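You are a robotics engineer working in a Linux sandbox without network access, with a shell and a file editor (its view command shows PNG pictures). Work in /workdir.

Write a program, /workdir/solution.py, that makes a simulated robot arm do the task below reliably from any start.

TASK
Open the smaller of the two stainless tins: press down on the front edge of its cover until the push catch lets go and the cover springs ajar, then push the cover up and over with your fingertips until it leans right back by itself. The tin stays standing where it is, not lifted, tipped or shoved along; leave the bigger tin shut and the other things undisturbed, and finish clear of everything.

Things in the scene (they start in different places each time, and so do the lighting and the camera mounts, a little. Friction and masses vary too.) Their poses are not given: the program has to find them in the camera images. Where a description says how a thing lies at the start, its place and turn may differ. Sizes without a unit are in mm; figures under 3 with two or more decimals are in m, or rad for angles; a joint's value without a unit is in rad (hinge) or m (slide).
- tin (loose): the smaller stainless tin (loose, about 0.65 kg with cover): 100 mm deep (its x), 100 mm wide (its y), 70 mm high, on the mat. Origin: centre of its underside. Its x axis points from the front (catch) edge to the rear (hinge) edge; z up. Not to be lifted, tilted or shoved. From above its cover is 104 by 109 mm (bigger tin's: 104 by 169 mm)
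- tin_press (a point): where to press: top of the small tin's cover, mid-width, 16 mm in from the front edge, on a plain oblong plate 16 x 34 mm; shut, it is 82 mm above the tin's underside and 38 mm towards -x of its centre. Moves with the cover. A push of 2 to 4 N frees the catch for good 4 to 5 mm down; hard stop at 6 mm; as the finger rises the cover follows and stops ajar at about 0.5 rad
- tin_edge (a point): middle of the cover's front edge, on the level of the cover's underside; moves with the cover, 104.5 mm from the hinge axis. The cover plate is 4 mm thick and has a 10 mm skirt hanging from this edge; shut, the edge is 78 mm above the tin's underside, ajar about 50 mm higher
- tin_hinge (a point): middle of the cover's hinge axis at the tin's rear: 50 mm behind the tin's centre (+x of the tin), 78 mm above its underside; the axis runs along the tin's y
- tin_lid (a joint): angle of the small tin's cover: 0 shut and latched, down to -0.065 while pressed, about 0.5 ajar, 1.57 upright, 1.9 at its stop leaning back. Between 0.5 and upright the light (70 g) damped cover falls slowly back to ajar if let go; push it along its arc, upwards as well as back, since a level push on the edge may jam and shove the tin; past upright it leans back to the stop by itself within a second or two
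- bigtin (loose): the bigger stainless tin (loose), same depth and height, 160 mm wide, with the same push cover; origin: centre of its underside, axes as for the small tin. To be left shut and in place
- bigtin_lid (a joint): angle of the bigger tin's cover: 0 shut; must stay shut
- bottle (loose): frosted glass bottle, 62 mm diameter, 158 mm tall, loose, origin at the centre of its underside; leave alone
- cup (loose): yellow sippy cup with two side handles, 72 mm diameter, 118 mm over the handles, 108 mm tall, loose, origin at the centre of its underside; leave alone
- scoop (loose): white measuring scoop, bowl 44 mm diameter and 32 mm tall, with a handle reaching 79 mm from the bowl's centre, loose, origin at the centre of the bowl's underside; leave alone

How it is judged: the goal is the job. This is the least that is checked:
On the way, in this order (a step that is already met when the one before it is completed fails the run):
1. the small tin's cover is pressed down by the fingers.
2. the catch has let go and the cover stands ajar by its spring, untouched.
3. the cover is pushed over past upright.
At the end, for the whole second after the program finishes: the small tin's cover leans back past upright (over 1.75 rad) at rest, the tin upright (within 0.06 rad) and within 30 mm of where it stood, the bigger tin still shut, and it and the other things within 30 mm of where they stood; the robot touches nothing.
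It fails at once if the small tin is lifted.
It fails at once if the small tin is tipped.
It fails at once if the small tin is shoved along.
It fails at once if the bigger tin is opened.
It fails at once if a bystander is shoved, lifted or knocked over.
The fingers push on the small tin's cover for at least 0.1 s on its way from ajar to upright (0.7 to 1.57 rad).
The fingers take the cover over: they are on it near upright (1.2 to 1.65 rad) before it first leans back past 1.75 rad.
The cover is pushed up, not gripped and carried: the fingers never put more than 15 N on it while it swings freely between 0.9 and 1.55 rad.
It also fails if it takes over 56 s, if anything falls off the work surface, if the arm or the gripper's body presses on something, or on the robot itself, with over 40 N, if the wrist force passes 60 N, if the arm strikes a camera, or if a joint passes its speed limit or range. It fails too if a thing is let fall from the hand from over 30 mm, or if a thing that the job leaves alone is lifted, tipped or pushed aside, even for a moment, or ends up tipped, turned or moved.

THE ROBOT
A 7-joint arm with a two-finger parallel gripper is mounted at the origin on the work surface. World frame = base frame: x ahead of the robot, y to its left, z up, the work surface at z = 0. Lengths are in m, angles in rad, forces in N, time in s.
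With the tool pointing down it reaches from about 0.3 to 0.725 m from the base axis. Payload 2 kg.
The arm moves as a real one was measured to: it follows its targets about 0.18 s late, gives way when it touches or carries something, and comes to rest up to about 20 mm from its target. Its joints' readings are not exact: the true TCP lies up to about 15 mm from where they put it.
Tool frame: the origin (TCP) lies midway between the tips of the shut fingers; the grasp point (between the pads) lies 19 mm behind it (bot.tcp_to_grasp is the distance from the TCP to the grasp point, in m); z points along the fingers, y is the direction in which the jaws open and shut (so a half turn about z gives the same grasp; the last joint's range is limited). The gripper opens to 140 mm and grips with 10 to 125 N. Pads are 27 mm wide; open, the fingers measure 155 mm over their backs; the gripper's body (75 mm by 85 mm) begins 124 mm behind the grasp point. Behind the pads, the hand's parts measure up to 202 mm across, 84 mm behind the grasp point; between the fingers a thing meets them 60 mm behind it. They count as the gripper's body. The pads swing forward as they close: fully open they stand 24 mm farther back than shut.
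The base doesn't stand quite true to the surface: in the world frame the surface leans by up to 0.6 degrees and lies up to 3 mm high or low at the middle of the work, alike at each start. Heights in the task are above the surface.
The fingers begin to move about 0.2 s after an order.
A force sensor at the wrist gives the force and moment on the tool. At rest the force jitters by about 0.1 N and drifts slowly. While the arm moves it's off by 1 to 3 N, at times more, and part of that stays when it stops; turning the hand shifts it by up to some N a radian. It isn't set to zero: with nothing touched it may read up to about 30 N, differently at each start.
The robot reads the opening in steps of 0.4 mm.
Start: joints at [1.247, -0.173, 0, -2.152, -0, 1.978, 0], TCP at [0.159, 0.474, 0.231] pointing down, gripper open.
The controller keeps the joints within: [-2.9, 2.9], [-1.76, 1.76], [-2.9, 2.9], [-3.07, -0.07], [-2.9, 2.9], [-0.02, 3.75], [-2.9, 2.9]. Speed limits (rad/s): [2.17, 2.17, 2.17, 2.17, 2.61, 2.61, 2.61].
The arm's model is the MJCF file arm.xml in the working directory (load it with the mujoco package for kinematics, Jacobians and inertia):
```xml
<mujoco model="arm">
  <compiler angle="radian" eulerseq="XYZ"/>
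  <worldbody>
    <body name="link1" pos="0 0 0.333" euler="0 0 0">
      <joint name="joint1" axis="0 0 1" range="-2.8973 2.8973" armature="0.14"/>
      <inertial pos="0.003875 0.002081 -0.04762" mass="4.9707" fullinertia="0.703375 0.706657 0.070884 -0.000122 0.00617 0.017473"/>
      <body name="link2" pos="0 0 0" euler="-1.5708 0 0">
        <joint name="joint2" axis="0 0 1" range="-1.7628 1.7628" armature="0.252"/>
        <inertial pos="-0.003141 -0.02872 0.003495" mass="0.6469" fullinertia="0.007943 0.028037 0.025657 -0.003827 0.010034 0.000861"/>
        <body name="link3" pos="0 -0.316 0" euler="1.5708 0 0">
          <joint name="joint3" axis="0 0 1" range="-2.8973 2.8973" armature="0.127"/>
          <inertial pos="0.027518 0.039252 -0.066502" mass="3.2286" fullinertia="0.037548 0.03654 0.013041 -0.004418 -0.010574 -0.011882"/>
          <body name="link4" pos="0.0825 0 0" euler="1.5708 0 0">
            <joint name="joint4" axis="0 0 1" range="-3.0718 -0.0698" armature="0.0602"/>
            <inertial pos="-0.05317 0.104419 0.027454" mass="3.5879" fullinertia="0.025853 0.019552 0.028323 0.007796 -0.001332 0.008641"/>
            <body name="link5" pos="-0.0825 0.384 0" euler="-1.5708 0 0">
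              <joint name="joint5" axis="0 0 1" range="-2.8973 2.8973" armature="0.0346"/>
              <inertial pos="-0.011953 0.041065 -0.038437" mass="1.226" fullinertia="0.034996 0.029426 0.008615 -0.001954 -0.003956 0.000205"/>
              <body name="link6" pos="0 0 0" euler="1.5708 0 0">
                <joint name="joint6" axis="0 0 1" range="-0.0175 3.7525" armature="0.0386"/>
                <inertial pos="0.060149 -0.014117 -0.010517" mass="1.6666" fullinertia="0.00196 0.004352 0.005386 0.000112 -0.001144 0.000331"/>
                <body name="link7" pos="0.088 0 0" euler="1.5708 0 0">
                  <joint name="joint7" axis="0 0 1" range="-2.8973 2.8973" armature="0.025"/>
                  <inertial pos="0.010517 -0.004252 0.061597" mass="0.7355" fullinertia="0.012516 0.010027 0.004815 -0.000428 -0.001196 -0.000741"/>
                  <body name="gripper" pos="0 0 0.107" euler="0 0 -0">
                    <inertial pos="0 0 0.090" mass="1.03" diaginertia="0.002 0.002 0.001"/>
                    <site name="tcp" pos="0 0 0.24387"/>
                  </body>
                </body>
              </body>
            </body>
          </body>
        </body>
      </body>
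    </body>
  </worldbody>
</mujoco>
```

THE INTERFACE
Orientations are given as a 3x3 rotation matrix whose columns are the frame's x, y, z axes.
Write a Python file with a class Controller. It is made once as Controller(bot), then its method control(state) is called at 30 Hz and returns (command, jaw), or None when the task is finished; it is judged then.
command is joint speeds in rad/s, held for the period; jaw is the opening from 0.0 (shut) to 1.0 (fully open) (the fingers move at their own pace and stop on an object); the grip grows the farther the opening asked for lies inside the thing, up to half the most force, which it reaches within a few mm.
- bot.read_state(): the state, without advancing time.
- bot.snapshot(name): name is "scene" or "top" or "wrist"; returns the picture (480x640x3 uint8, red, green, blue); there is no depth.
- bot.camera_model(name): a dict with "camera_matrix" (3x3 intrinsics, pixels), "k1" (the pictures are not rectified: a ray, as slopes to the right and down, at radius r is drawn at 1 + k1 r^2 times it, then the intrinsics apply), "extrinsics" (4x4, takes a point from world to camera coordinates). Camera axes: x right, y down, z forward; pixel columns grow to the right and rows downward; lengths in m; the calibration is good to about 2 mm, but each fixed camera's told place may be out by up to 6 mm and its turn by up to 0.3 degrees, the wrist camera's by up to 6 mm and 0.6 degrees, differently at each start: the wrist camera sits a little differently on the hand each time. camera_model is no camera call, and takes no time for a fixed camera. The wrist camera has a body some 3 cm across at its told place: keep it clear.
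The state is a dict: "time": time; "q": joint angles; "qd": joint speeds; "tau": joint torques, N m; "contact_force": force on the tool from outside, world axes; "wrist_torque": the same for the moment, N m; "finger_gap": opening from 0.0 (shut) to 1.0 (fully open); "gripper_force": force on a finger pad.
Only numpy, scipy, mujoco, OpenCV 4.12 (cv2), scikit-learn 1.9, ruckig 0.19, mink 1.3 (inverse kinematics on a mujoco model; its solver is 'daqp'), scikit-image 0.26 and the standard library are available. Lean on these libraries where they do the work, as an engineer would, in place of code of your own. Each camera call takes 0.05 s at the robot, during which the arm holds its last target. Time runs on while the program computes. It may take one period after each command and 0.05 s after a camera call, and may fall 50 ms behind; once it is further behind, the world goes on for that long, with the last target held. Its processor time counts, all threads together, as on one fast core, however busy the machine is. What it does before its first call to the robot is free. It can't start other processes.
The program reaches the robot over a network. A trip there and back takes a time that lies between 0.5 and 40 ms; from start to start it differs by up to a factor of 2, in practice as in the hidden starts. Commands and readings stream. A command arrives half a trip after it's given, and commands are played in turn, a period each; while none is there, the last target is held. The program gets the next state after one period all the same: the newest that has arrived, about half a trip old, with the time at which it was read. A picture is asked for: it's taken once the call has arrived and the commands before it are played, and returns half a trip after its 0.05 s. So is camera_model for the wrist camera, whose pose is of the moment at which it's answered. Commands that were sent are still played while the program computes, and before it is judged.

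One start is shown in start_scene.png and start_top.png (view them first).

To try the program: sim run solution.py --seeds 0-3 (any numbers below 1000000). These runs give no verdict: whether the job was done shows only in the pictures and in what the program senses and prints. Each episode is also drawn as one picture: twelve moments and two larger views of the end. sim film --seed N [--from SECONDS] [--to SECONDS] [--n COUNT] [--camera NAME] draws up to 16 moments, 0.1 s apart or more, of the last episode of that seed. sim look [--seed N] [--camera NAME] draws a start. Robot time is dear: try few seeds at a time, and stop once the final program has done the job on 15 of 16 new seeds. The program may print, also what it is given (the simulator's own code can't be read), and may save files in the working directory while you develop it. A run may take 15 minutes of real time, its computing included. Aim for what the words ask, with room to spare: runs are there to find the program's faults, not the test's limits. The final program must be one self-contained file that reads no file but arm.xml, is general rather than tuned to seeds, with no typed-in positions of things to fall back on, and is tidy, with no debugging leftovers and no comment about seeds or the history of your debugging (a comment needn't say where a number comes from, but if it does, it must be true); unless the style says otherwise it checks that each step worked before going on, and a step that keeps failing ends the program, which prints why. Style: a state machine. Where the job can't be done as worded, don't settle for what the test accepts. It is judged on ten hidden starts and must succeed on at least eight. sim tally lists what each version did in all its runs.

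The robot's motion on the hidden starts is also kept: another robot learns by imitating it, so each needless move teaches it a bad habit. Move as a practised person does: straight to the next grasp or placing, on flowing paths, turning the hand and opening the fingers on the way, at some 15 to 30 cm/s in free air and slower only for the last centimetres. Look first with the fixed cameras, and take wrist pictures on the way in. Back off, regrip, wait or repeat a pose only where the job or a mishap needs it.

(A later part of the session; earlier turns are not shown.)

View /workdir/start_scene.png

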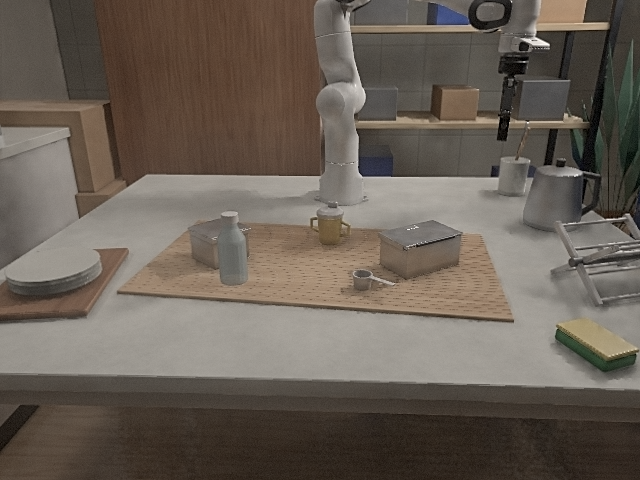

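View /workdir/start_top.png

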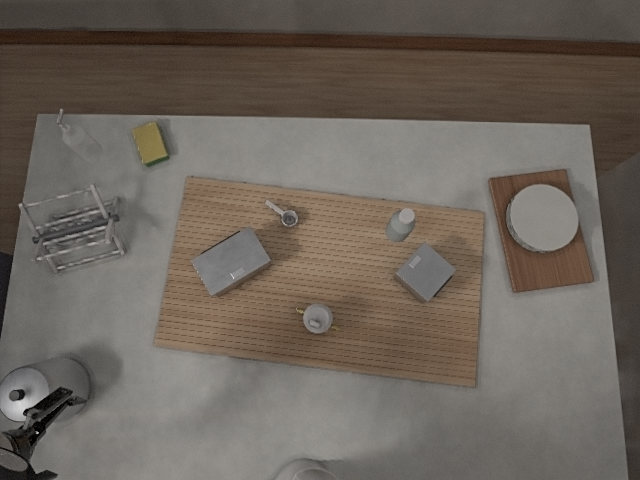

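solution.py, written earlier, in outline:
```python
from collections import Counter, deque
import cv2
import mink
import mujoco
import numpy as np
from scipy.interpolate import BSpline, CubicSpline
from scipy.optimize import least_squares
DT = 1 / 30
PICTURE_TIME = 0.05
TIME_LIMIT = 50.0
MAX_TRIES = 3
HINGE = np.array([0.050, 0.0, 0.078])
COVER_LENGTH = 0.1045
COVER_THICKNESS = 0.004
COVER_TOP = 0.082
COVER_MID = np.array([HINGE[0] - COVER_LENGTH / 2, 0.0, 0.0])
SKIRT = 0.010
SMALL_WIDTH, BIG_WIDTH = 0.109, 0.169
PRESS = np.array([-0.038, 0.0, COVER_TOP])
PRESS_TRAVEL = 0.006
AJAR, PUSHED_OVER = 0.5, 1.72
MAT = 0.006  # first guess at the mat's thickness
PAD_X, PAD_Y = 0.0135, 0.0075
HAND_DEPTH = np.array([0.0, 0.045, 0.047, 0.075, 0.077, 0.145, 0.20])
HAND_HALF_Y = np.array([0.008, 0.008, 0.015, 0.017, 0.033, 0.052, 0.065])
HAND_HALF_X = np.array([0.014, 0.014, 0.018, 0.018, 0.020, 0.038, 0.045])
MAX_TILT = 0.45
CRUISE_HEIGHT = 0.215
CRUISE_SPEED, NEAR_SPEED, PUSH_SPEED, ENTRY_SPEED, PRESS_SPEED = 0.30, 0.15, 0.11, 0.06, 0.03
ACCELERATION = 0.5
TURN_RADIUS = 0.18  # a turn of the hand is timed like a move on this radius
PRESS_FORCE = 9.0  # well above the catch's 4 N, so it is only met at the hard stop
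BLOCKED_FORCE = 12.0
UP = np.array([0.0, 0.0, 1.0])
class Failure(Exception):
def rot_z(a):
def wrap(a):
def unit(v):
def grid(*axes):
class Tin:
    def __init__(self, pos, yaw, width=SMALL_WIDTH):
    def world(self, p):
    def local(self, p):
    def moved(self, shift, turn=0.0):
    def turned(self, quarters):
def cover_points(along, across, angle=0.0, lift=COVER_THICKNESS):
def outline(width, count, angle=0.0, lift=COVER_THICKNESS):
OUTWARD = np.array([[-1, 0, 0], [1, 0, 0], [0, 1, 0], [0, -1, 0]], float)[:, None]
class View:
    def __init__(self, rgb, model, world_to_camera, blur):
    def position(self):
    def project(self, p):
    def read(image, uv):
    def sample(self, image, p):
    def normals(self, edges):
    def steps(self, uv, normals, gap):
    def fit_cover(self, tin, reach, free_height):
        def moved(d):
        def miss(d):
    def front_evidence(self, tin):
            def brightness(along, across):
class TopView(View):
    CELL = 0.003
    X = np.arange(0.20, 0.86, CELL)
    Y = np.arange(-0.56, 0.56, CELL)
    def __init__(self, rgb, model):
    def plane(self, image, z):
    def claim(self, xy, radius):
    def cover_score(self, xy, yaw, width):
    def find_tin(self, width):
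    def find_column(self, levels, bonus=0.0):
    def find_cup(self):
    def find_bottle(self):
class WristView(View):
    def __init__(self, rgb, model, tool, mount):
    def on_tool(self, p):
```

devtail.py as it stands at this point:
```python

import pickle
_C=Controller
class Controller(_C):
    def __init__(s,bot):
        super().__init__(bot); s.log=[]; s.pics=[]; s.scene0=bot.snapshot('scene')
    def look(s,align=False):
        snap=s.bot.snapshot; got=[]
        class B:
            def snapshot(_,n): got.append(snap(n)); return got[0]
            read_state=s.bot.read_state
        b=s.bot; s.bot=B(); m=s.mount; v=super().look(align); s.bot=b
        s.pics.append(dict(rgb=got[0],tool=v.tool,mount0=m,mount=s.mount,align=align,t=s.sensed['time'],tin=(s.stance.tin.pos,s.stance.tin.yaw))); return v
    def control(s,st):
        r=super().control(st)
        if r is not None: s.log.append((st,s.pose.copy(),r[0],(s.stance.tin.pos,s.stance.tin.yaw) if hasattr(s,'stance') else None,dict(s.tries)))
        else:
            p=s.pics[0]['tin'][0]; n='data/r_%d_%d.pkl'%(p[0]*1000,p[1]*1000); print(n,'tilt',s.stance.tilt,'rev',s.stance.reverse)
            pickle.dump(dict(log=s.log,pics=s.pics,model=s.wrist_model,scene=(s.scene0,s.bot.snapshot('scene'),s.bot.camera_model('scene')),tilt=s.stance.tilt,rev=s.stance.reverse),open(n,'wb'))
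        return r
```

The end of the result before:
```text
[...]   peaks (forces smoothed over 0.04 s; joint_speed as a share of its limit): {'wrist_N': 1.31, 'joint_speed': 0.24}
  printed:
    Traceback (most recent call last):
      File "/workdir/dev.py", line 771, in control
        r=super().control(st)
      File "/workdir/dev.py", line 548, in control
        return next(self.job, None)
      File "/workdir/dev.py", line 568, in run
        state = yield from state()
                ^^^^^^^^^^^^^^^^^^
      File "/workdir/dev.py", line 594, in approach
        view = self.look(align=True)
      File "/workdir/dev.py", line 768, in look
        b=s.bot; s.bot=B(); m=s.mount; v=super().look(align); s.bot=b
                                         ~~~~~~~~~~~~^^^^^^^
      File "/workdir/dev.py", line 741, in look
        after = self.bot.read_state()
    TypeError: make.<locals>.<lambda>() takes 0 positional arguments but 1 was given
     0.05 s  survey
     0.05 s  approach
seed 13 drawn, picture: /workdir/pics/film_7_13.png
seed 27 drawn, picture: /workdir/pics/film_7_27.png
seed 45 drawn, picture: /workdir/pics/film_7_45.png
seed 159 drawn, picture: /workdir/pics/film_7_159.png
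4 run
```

```bash
cd /workdir; sed -i 's/read_state=s.bot.read_state/read_state=staticmethod(s.bot.read_state)/' devtail.py; cat solution.py devtail.py > dev.py; sim run dev.py --seeds 27,159,13,45
cat > an.py <<'E'
from solution import *
import pickle,glob,sys,os
np.set_printoptions(precision=1,suppress=True,linewidth=200)
A=Arm()
fs=sorted(glob.glob('data/r_*.pkl'),key=os.path.getmtime)[-int(sys.argv[1]):]; rows=[]
for f in fs:
    d=pickle.load(open(f,'rb')); L=d['log']; print(f,'tilt %.2f'%d['tilt'],d['rev']); tin=Tin(*L[-1][3]); ims=[]
    for k,p in enumerate(d['pics']):
        v=WristView(p['rgb'],d['model'],p['tool'],p['mount']); v.hide_hand(); im=p['rgb'][...,::-1].copy()
        if p['align']:
            t0=Tin(*p['tin']); t=v.search_cover(t0)
            for r in (5,3): t,sh=v.fit_cover(t,r,True)
            print('  mount',(p['mount']-p['mount0'])[:3,3]*1e3,'fit',t0.local(t.pos)*1e3,'%.3f share %.2f'%(t.yaw-t0.yaw,sh),v.front_evidence(t),'press corr',t.local(tin.pos)*1e3); a=0;T=t
        else: a=v.cover_angle(tin);T=tin;print('  t %.2f angle %.2f'%(p['t'],a))
        for l in (.004,) if p['align'] else (.004,-.01):
            for u in v.project(T.world(outline(T.width,8,a,l))).reshape(-1,2): cv2.circle(im,tuple(u.round().astype(int).tolist()),2,(0,255,0),-1)
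        cv2.circle(im,tuple(v.project(v.on_tool(np.array([-PAD_X,0,0]))).round().astype(int).tolist()),2,(0,0,255),-1)
        cv2.putText(im,'%.2f %.2f'%(p['t'],a),(135,50),0,.7,(0,255,255),2); ims.append((im[20:420,130:530],a))
    aj=[i for i,a in ims[1:] if a<1.2] or [ims[1][0]]
    s0,s1,cm=d['scene']; v=View(s0,cm,cm['extrinsics'],1); u=v.project(tin.world([0,0,.07])).astype(int)
    c=lambda s:cv2.resize(np.pad(s,((50,50),(50,50),(0,0)))[u[1]:u[1]+100,u[0]:u[0]+100,::-1],(400,400),interpolation=cv2.INTER_CUBIC)
    rows.append(np.hstack([ims[0][0],aj[-1],ims[-1][0],cv2.addWeighted(c(s0),.5,c(s1),.5,0)]))
    F=np.array([l[0]['contact_force'] for l in L]);ph=[list(l[4])[-1] for l in L]
    for name in('press','release','push','withdraw'):
        i=[k for k in range(len(L)) if ph[k]==name]
        if i: g=(F[i]-np.median(F[i[0]-6:i[0]] if name!='release' else F[i[-6:]],0))@rot_z(tin.yaw); print('  ',name,'t %.2f'%L[i[0]][0]['time'],g.min(0),g.max(0))
    if len(sys.argv)>2 and sys.argv[2] in f:
        for k,l in enumerate(L):
            if l[0]['time']>d['pics'][0]['t']-.3 and k%2==0: print('%.2f'%l[0]['time'],ph[k],tin.local(l[1][:3])*1e3,tin.local(A.tool(l[0]['q'])[:3,3])*1e3,(F[k]-F[-1])@rot_z(tin.yaw),l[2]*10)
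for k in range(0,len(rows),4): cv2.imwrite(f'm{k//4}.png',np.vstack(rows[k:k+4]))
E
python an.py 4 r_6
```

View /workdir/m0.png

```text
seed 27: ran (10.93 s, 0.12 s of it while the program computed)
  peaks (forces smoothed over 0.04 s; joint_speed as a share of its limit): {'wrist_N': 10.01, 'joint_speed': 0.53}
  printed:
     0.05 s  survey
     0.05 s  approach
     3.66 s  press
     4.94 s  release
     6.04 s  push
     8.36 s  withdraw
    Done: the cover leans back and the hand is clear.
    data/r_609_-204.pkl tilt 0.15000000000000002 rev False
seed 159: stopped at 49.14 s: the program stopped with an error, or used up its computing time (49.14 s, 0.12 s of it while the program computed)
  peaks (forces smoothed over 0.04 s; joint_speed as a share of its limit): {'wrist_N': 18.14, 'joint_speed': 0.28}
  printed:
    Traceback (most recent call last):
      File "/workdir/dev.py", line 775, in control
        pickle.dump(dict(log=s.log,pics=s.pics,model=s.wrist_model,scene=(s.scene0,s.bot.snapshot('scene'),s.bot.camera_model('scene')),tilt=s.stance.tilt,rev=s.stance.reverse),open(n,'wb'))
        ~~~~~~~~~~~^^^^^^^^^^^^^^^^^^^^^^^^^^^^^^^^^^^^^^^^^^^^^^^^^^^^^^^^^^^^^^^^^^^^^^^^^^^^^^^^^^^^^^^^^^^^^^^^^^^^^^^^^^^^^^^^^^^^^^^^^^^^^^^^^^^^^^^^^^^^^^^^^^^^^^^^^^^^^^^^^^^^^^^^^^^
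    OSError: [Errno 27] File too large
     0.05 s  survey
     0.05 s  approach
     2.59 s  press
     3.88 s  release
    The cover is not ajar (0.10 rad).
     6.56 s  press
    The hard stop was not felt where the cover is.
    10.57 s  approach
    11.04 s  press
    13.00 s  release
    15.72 s  push
    18.30 s  withdraw
    The cover has not gone over (0.50 rad).
    21.11 s  return_to_edge
    26.59 s  push
    29.18 s  withdraw
    The cover has not gone over (0.50 rad).
    31.98 s  return_to_edge
    37.46 s  push
    40.05 s  withdraw
    The cover has not gone over (0.50 rad).
    42.86 s  return_to_edge
    Gave up: 'push' was tried 3 times without success.
    data/r_473_13.pkl tilt 0.15000000000000002 rev True
seed 13: ran (16.22 s, 0.12 s of it while the program computed)
  peaks (forces smoothed over 0.04 s; joint_speed as a share of its limit): {'wrist_N': 10.28, 'joint_speed': 0.8}
  printed:
     0.05 s  survey
     0.05 s  approach
    The wrist camera shows the tin's front on another side.
     3.34 s  approach
    The wrist camera shows the tin's front on another side.
     5.62 s  approach
     6.62 s  press
     8.31 s  release
    The cover is not ajar (0.00 rad).
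    10.93 s  press
    The hard stop was not felt where the cover is.
    Gave up: 'approach' was tried 3 times without success.
    data/r_457_298.pkl tilt 0.45 rev True
seed 45: ran (10.51 s, 0.12 s of it while the program computed)
  peaks (forces smoothed over 0.04 s; joint_speed as a share of its limit): {'wrist_N': 11.07, 'joint_speed': 0.24}
  printed:
     0.05 s  survey
     0.05 s  approach
     3.23 s  press
     4.62 s  release
     5.72 s  push
     7.93 s  withdraw
    Done: the cover leans back and the hand is clear.
    data/r_565_-202.pkl tilt 0.45 rev False
seed 13 drawn, picture: /workdir/pics/film_11_13.png
seed 27 drawn, picture: /workdir/pics/film_11_27.png
seed 45 drawn, picture: /workdir/pics/film_11_45.png
seed 159 drawn, picture: /workdir/pics/film_11_159.png
4 run
data/r_609_-204.pkl tilt 0.15 False
  mount [ 0.5  4.5 -0.1] fit [-0.9  5.4  5.4] -0.035 share 1.00 [0.6 0.  0.2 0.3] press corr [ 0.7 -0.1  4.9]
  t 6.04 angle 0.53
  t 9.12 angle 1.90
   press t 3.66 [-0.5 -1.2 -1.8] [2.2 0.3 4.3]
   release t 4.94 [-0.3 -0.7 -1.2] [ 3.3  0.9 10.9]
   push t 6.04 [-0.6 -0.8 -1.7] [1.4 0.4 0.8]
   withdraw t 8.36 [-0.7 -0.3 -1.3] [0.4 0.7 0.8]
3.42 approach [  1.7 -20.5 171.9] [ 48.2 -49.7 197.8] [-0.  -0.3 -0.1] [-3.1  4.4  1.6  3.9 -0.3  0.7 -1.3]
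3.49 approach [ -7.7 -15.3 160.8] [ 31.9 -40.7 192.2] [-0.4  0.4  1.4] [-2.5  2.4  1.8  0.6 -1.5  2.7 -0.9]
3.56 approach [-14.1 -11.8 149.8] [ 17.3 -32.5 184. ] [-0.9  0.7  0.7] [-2.1  1.2  1.8 -1.5 -2.2  4.9 -0.7]
3.62 approach [-18.2  -9.5 139.7] [  5.5 -25.5 173.9] [-1.8  1.2 -0.6] [-1.9  1.1  1.6 -1.4 -1.4  3.6 -0.5]
3.74 press [-20.1  -7.  130. ] [ -6.3 -17.5 155. ] [-1.2  1.2 -0.5] [ 0.5 -2.7 -0.1 -4.5 -0.9  3.   4.1]
3.81 press [-21.8  -4.6 120.2] [-10.6 -14.8 145.8] [-0.7  0.7 -0.6] [-1.8  0.8  1.4 -3.9 -0.7  4.9  2.3]
3.88 press [-23.4  -2.5 110.4] [-13.8 -12.5 139. ] [ 0.1 -0.  -1.2] [-1.9  1.9  1.4 -2.3 -0.4  4.   1.4]
3.94 press [-24.6  -1.  101.5] [-17.1 -10.3 134.2] [ 0.3 -0.1  0.1] [-1.5  1.2  1.3 -2.  -0.3  3.   1.1]
4.01 press [-25.2  -0.2  94.8] [-20.5  -8.3 128.7] [-0.6 -0.3  1.3] [-1.1  0.9  1.1 -1.3 -0.4  1.9  0.4]
4.08 press [-25.3   0.1  90.4] [-22.7  -6.2 121. ] [0.1 0.1 1. ] [-0.8  0.7  0.8 -0.5 -0.4  1.  -0. ]
4.14 press [-25.4   0.1  88.1] [-23.5  -4.1 111.6] [ 0.1  0.1 -0.1] [-0.5  0.4  0.6  0.1 -0.4  0.5 -0.1]
4.21 press [-25.4   0.1  86.1] [-23.2  -2.  102.2] [-0.4  0.5 -0.9] [-0.4  0.6  0.6  0.1 -0.4  0.7  0.1]
4.28 press [-25.4   0.1  84.1] [-22.8  -0.4  94.3] [ 0.6  0.7 -0.6] [-0.4  0.2  0.6 -0.2 -0.4  0.7  0.1]
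4.34 press [-25.4   0.1  82.1] [-23.    0.5  88.8] [ 0.5 -0.3 -0.7] [-0.4  0.1  0.6 -0.5 -0.3  0.7  0.1]
4.41 press [-25.4   0.1  80.1] [-23.5   0.5  85.5] [-0.2 -0.1 -0.6] [-0.4  0.1  0.5 -0.6 -0.2  0.7  0. ]
4.47 press [-25.4   0.1  78.1] [-24.    0.1  83.9] [0.1 0.2 0.4] [-0.4  0.3  0.5 -0.6 -0.1  0.8 -0.1]
4.54 press [-25.4   0.1  76.1] [-24.    0.1  83.5] [0.5 0.5 1.7] [-0.4  0.4  0.4 -0.5 -0.   1.  -0.1]
4.61 press [-25.4   0.1  74.1] [-24.    0.1  83.4] [0.8 0.5 2.1] [-0.3  0.4  0.3 -0.5 -0.1  0.9 -0. ]
4.67 press [-25.4   0.1  72.1] [-24.    0.1  82.8] [0.8 0.5 3.9] [-0.2  0.4  0.3 -0.4 -0.1  0.8  0. ]
4.74 press [-25.4   0.1  70.1] [-24.    0.1  82.1] [0.9 0.7 4.1] [-0.1  0.5  0.2 -0.3 -0.1  0.8  0. ]
4.81 press [-25.4   0.1  68.1] [-24.1   0.1  81. ] [1.  0.6 4.6] [-0.1  0.5  0.1 -0.2 -0.1  0.6 -0. ]
4.88 press [-25.4   0.1  66.1] [-24.1   0.2  79.5] [0.9 0.3 4.7] [-0.1  0.5  0.1 -0.1 -0.1  0.5 -0. ]
4.94 release [-25.4   0.1  65.4] [-24.1   0.2  78. ] [ 1.6  0.8 11.3] [-0.1 -1.3  0.1 -0.   0.  -0.8  0. ]
5.01 release [-25.4   0.1  67.7] [-24.1   0.1  78.1] [ 2.3  0.8 10.2] [-0.1 -0.6  0.1  1.7 -0.  -3.5  0.1]
5.08 release [-25.4   0.1  72.2] [-24.1   0.1  78.1] [2.  1.  9.3] [-0.1 -0.6  0.1  2.3 -0.1 -4.3  0.1]
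5.14 release [-25.4   0.1  79. ] [-24.2   0.1  78.3] [2.3 1.1 6.9] [-0.1 -0.9  0.1  2.1 -0.1 -3.4  0.2]
5.21 release [-25.4   0.1  87.9] [-24.3   0.   78.7] [1.  1.  3.3] [-0.  -1.1  0.   2.5 -0.1 -3.8  0.2]
5.28 release [-25.4   0.1  96.2] [-24.4  -0.1  79.1] [0.3 0.3 0. ] [ 0.   0.1  0.   2.5 -0.1 -2.9  0.1]
5.34 release [-26.1   0.1 102.4] [-24.5  -0.5  80.9] [-0.2  0.5 -0.8] [-0.1  2.5 -0.   5.3 -0.  -2.9 -0.1]
5.41 release [-31.    0.1 107.3] [-24.4  -1.   85.3] [-0.1  0.3 -0.5] [-0.4  9.7  0.  15.   0.1 -5.  -0.6]
5.47 release [-39.6   0.1 110.6] [-24.7  -1.4  91.4] [ 0.5  0.2 -0.7] [-0.4  9.7  0.1 16.   0.  -5.9 -0.8]
5.54 release [-49.5   0.  112.5] [-26.5  -1.8  98.6] [ 1.6  0.4 -0.2] [-0.3  8.1  0.1 14.3 -0.1 -5.9 -0.6]
5.61 release [-59.3   0.  113.4] [-31.6  -2.1 106.2] [0.9 0.1 0.9] [-0.2  7.4  0.  13.3 -0.1 -5.7 -0.4]
5.67 release [-67.2   0.  113.8] [-39.7  -2.2 112.6] [-0.1 -0.1  1.3] [-0.   4.4  0.   8.8 -0.1 -4.4 -0.1]
5.74 release [-72.8   0.  114. ] [-49.4  -2.2 116.6] [0.2 0.2 1.2] [ 0.1  2.3  0.   5.2 -0.1 -3.1  0.1]
5.81 release [-76.2   0.  114. ] [-58.6  -2.  118.2] [-0.7  0.7  1.2] [ 0.1 -0.2 -0.   0.9 -0.1 -1.4  0.2]
5.88 release [-77.3   0.  114. ] [-66.   -1.7 117.8] [-1.   0.2  0.4] [ 0.2 -2.8 -0.  -3.6 -0.   0.4  0.2]
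5.94 release [-77.3   0.  114. ] [-71.2  -1.6 116.4] [-1.2  0.1  0.4] [-0.  -0.7  0.1 -1.4 -0.1  0.6  0.3]
6.01 release [-77.3   0.  114. ] [-74.3  -1.7 115.1] [-0.7  0.2 -0.3] [-0.1  0.4  0.1  0.3 -0.1  0.2  0.2]
6.12 push [-77.4  -0.  112.9] [-76.   -1.9 114.5] [-0.1  0.  -0.3] [-0.1 -0.1 -0.  -1.6  0.   2.1  0.2]
6.19 push [-77.5  -0.  109.6] [-76.2  -2.  115.2] [-0.1  0.2  0. ] [-0.1 -2.2  0.1 -7.1 -0.1  5.8  0.1]
6.26 push [-77.3   0.  104.2] [-76.5  -2.  115.7] [-0.1  0.1  0.7] [-0.1 -3.2  0.1 -7.7 -0.1  4.5  0. ]
6.33 push [-76.1   0.   98.8] [-76.3  -1.7 115.1] [-0.5 -0.2  1. ] [-0.  -5.1  0.1 -9.5 -0.   4.4  0.1]
6.39 push [-73.7   0.   94.2] [-75.9  -1.4 112.4] [0.3 0.2 0.9] [ 0.  -4.5  0.1 -8.6 -0.   4.2  0.2]
6.46 push [-70.5   0.   90.6] [-76.3  -1.1 107.1] [-0.5  0.1  0.3] [ 0.1 -3.9  0.1 -7.4 -0.   3.4  0.3]
6.53 push [-66.6  -0.   88.3] [-76.3  -1.  100.2] [-0.5  0.1 -0.3] [ 0.1 -3.7  0.  -6.2 -0.   2.6  0.3]
6.59 push [-62.6  -0.   87.9] [-74.7  -0.9  93.6] [-0.3  0.1 -0.5] [ 0.  -2.9  0.1 -4.3 -0.   1.7  0.4]
6.66 push [-58.8  -0.   89.1] [-71.4  -0.9  88.6] [-0.1  0.3 -1.2] [ 0.  -2.   0.  -2.7 -0.   1.1  0.3]
6.72 push [-55.6  -0.   91.4] [-67.3  -1.   86.3] [ 0.1  0.1 -1.4] [ 0.  -1.2  0.  -1.4 -0.   0.6  0.2]
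6.79 push [-53.1  -0.   94.5] [-63.1  -1.2  86.9] [-0.3  0.1 -1.1] [-0.  -0.6  0.  -0.5 -0.1  0.1  0.1]
6.86 push [-51.2  -0.   98. ] [-59.5  -1.4  89.8] [ 0.2  0.2 -0.7] [-0.  -0.5  0.  -0.2 -0.1 -0.3 -0. ]
6.92 push [-49.6  -0.  101.7] [-56.5  -1.5  93.7] [-0.  -0.2 -0.1] [-0.  -0.5  0.   0.4 -0.1 -2.6 -0. ]
6.99 push [-48.1  -0.  105.6] [-54.7  -1.4  97.7] [-0.2 -0.3  0.4] [-0.  -1.2  0.1 -0.1 -0.1 -2.7  0.1]
7.06 push [-46.3  -0.  110. ] [-52.9  -1.3 101.3] [-0.4  0.1  0.5] [ 0.  -1.9  0.  -1.2 -0.1 -1.5  0.1]
7.12 push [-43.9  -0.  114.7] [-51.4  -1.3 104. ] [-0.5  0.1  0.4] [ 0.1 -2.8  0.  -2.4 -0.1 -0.8  0.2]
7.19 push [-40.7  -0.  119.7] [-50.   -1.2 106.3] [-0.5 -0.3  0.2] [ 0.1 -3.4 -0.  -3.2 -0.  -0.5  0.2]
7.26 push [-36.7   0.  125. ] [-48.3  -1.2 108.9] [-1.3 -0.1 -0.1] [ 0.1 -3.8 -0.  -3.8  0.  -0.   0.2]
7.33 push [-32.1   0.  130.6] [-45.8  -1.1 112.6] [-1.1 -0.3 -0.4] [ 0.2 -3.7 -0.  -3.8  0.   0.5  0.2]
7.39 push [-27.3   0.  136.1] [-42.3  -1.  117.2] [-1.  -0.2 -0.3] [ 0.2 -3.4 -0.1 -3.8  0.   1.   0.2]
7.46 push [-22.1   0.  141.2] [-37.8  -0.9 122.8] [-0.3 -0.1 -0.1] [ 0.2 -3.6 -0.1 -4.4  0.   1.9  0.2]
7.53 push [-16.3  -0.  145.7] [-33.4  -0.7 128.7] [-0.4 -0.2 -0.1] [ 0.2 -3.8 -0.1 -5.   0.   2.2  0.2]
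7.59 push [-10.2  -0.  149.6] [-28.4  -0.5 134.7] [-1.2 -0.   0.2] [ 0.3 -3.8 -0.1 -5.   0.   1.8  0.2]
7.66 push [ -3.6   0.  152.9] [-22.6  -0.3 140.3] [-1.   0.2 -0.2] [ 0.3 -3.8 -0.1 -5.   0.   1.6  0.2]
7.72 push [  3.1   0.  155.7] [-15.9  -0.2 145.2] [-0.5  0.1 -0.1] [ 0.3 -3.8 -0.1 -5.   0.1  1.7  0.2]
7.79 push [ 10.1   0.  158. ] [ -8.9  -0.  149.2] [-0.4  0.6  0.3] [ 0.3 -3.8 -0.1 -5.   0.1  1.6  0.2]
7.86 push [ 17.2   0.  159.8] [ -2.8   0.1 152.3] [-0.9  0.1  0.5] [ 0.3 -3.7 -0.1 -4.9  0.1  1.3  0.2]
7.92 push [ 24.3  -0.  161.1] [  3.1   0.2 154.8] [-0.9  0.1  0.5] [ 0.3 -3.7 -0.1 -5.   0.1  1.3  0.2]
7.99 push [ 31.6  -0.  161.8] [  9.4   0.2 156.8] [-0.5  0.  -0. ] [ 0.3 -3.6 -0.  -5.1  0.1  1.5  0.2]
8.06 push [ 38.2  -0.  162. ] [ 16.2   0.  158.4] [-0.4 -0.3  0.1] [ 0.1 -1.7 -0.1 -2.7  0.1  1.1  0. ]
8.12 push [ 42.6  -0.  162. ] [ 23.5  -0.2 159.6] [-0.7 -0.4  0.4] [ 0.  -0.2 -0.1 -0.5  0.1  0.5 -0.2]
8.19 push [ 44.7  -0.  162. ] [ 30.7  -0.4 160.3] [-0.1 -0.3  0.2] [-0.   1.1 -0.1  1.4  0.1 -0.2 -0.4]
8.26 push [ 45.1  -0.  162. ] [ 36.9  -0.5 160.8] [ 0.3 -0.3  0.2] [-0.1  0.8 -0.1  1.3  0.  -0.4 -0.4]
8.32 push [ 45.1  -0.  162. ] [ 41.3  -0.4 161.1] [ 0.4 -0.1 -0. ] [ 0.  -0.5 -0.  -0.2  0.  -0.4 -0.3]
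8.39 withdraw [ 44.5  -0.  163. ] [ 43.7  -0.2 161.3] [0.3 0.1 0.2] [-0.   1.  -0.   2.8  0.  -3.4 -0.3]
8.46 withdraw [ 42.6  -0.  165.7] [ 44.7  -0.  161.5] [ 0.2 -0.1 -0. ] [-0.1  4.3 -0.1  8.   0.  -5.2 -0.3]
8.53 withdraw [ 39.4  -0.  170.2] [ 44.8  -0.  161.8] [-0.   0.2  0. ] [-0.2  3.3 -0.   7.   0.  -4.2 -0.3]
8.59 withdraw [ 35.    0.  176.6] [ 44.1  -0.1 162.5] [ 0.2  0.4 -1.1] [-0.2  3.5 -0.   8.  -0.  -4.9 -0.4]
8.66 withdraw [ 29.5  -0.  184.5] [ 42.5  -0.3 165.3] [-0.1  0.1 -1.2] [-0.2  3.8 -0.   8.6 -0.  -5.  -0.3]
8.72 withdraw [ 24.4  -0.  191.8] [ 40.1  -0.7 170.7] [ 0.7  0.5 -0.6] [-0.1  2.2 -0.   5.1 -0.1 -3.2 -0.2]
8.79 withdraw [ 20.6   0.  197.3] [ 36.2  -1.2 178.3] [ 0.  -0.3 -0.7] [-0.1  1.  -0.1  2.7 -0.1 -1.8 -0.1]
8.86 withdraw [ 18.1   0.  200.9] [ 31.   -1.6 186.4] [-0.3 -0.5 -0. ] [-0.1  0.1 -0.   0.9 -0.  -0.9  0. ]
8.93 withdraw [ 16.9   0.  202.6] [ 25.8  -1.8 193.3] [-0.4 -0.4  0.7] [ 0.  -1.  -0.1 -1.3 -0.   0.1  0.1]
8.99 withdraw [ 16.7   0.  203. ] [ 21.6  -1.6 197.9] [-0.4 -0.   1. ] [ 0.1 -1.  -0.1 -1.3  0.   0.3  0.1]
9.06 withdraw [ 16.7   0.  203. ] [ 19.   -1.2 200. ] [-0.2 -0.1  0.6] [ 0.1 -0.3 -0.1  0.1  0.1 -0.2  0.1]
9.12 withdraw [ 16.7   0.  203. ] [ 17.9  -0.9 200.4] [-0.1  0.1  0.1] [ 0.1 -0.4 -0.1 -0.   0.1  0.1  0. ]
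9.24 withdraw [ 16.7   0.  203. ] [ 17.7  -0.6 199.9] [-0.   0.  -0.1] [ 0.  -0.7 -0.1 -0.7  0.   0.7 -0. ]
9.31 withdraw [ 16.7   0.  203. ] [ 17.6  -0.6 200.2] [ 0.3 -0.1 -0.1] [ 0.  -0.7 -0.1 -1.1  0.   1.  -0.1]
9.38 withdraw [ 16.7   0.  203. ] [ 17.1  -0.6 200.8] [0.2 0.  0. ] [ 0.  -0.6 -0.1 -1.   0.   0.7 -0.1]
9.44 withdraw [ 16.7   0.  203. ] [ 16.5  -0.7 201.4] [-0.1  0.1  0.3] [ 0.  -0.3 -0.1 -0.6  0.   0.4 -0.1]
9.51 withdraw [ 16.7   0.  203. ] [ 16.3  -0.7 201.7] [-0.2  0.1  0.3] [ 0.  -0.2 -0.1 -0.3  0.   0.1 -0.1]
data/r_565_-202.pkl tilt 0.45 False
  mount [-2.9  0.5  0.7] fit [2.4 3.3 5.8] -0.026 share 1.00 [0.5 0.  0.2 0.1] press corr [-0.8 -0.2  3.7]
  t 5.72 angle 0.48
  t 8.70 angle 1.90
   press t 3.23 [-2.  -2.3 -2.3] [0.6 1.  7.9]
   release t 4.62 [-1.2 -2.9 -0.9] [ 2.6  0.8 12.5]
   push t 5.72 [-0.5 -0.5 -0.9] [1.5 0.9 1. ]
   withdraw t 7.93 [-1.1 -0.7 -1.5] [0.4 0.2 1.2]
data/r_457_298.pkl tilt 0.45 True
  mount [-1.   4.   0.2] fit [-8.4 -1.9  8.4] -0.032 share 1.00 [0.6 0.  1.2 0. ] press corr [ 1.2 -1.8 -2.7]
  mount [-0.  0.  0.] fit [-1.2  2.  -1.4] 0.009 share 1.00 [0.3 0.1 0.8 0. ] press corr [-4.5 -0.2 -1.3]
  mount [ 0.  0. -0.] fit [-0.8  0.2  0.4] -0.000 share 1.00 [1.2 0.4 0.1 0.4] press corr [ 0.8 -0.  -1.7]
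  t 9.44 angle 0.00
  t 9.63 angle 0.00
  t 9.82 angle 0.00
  t 10.00 angle 0.00
  t 10.18 angle 0.00
  t 10.37 angle 0.00
  t 10.56 angle 0.00
  t 10.74 angle 0.00
  t 10.93 angle 0.00
   press t 6.62 [-2.7 -1.4 -1.5] [1.8 1.9 8.7]
   release t 8.31 [-6.6 -1.  -1.9] [ 1.6  2.2 11.5]
Traceback (most recent call last):
  File "/workdir/an.py", line 7, in <module>
    d=pickle.load(open(f,'rb')); L=d['log']; print(f,'tilt %.2f'%d['tilt'],d['rev']); tin=Tin(*L[-1][3]); ims=[]
_pickle.UnpicklingError: pickle data was truncated
```

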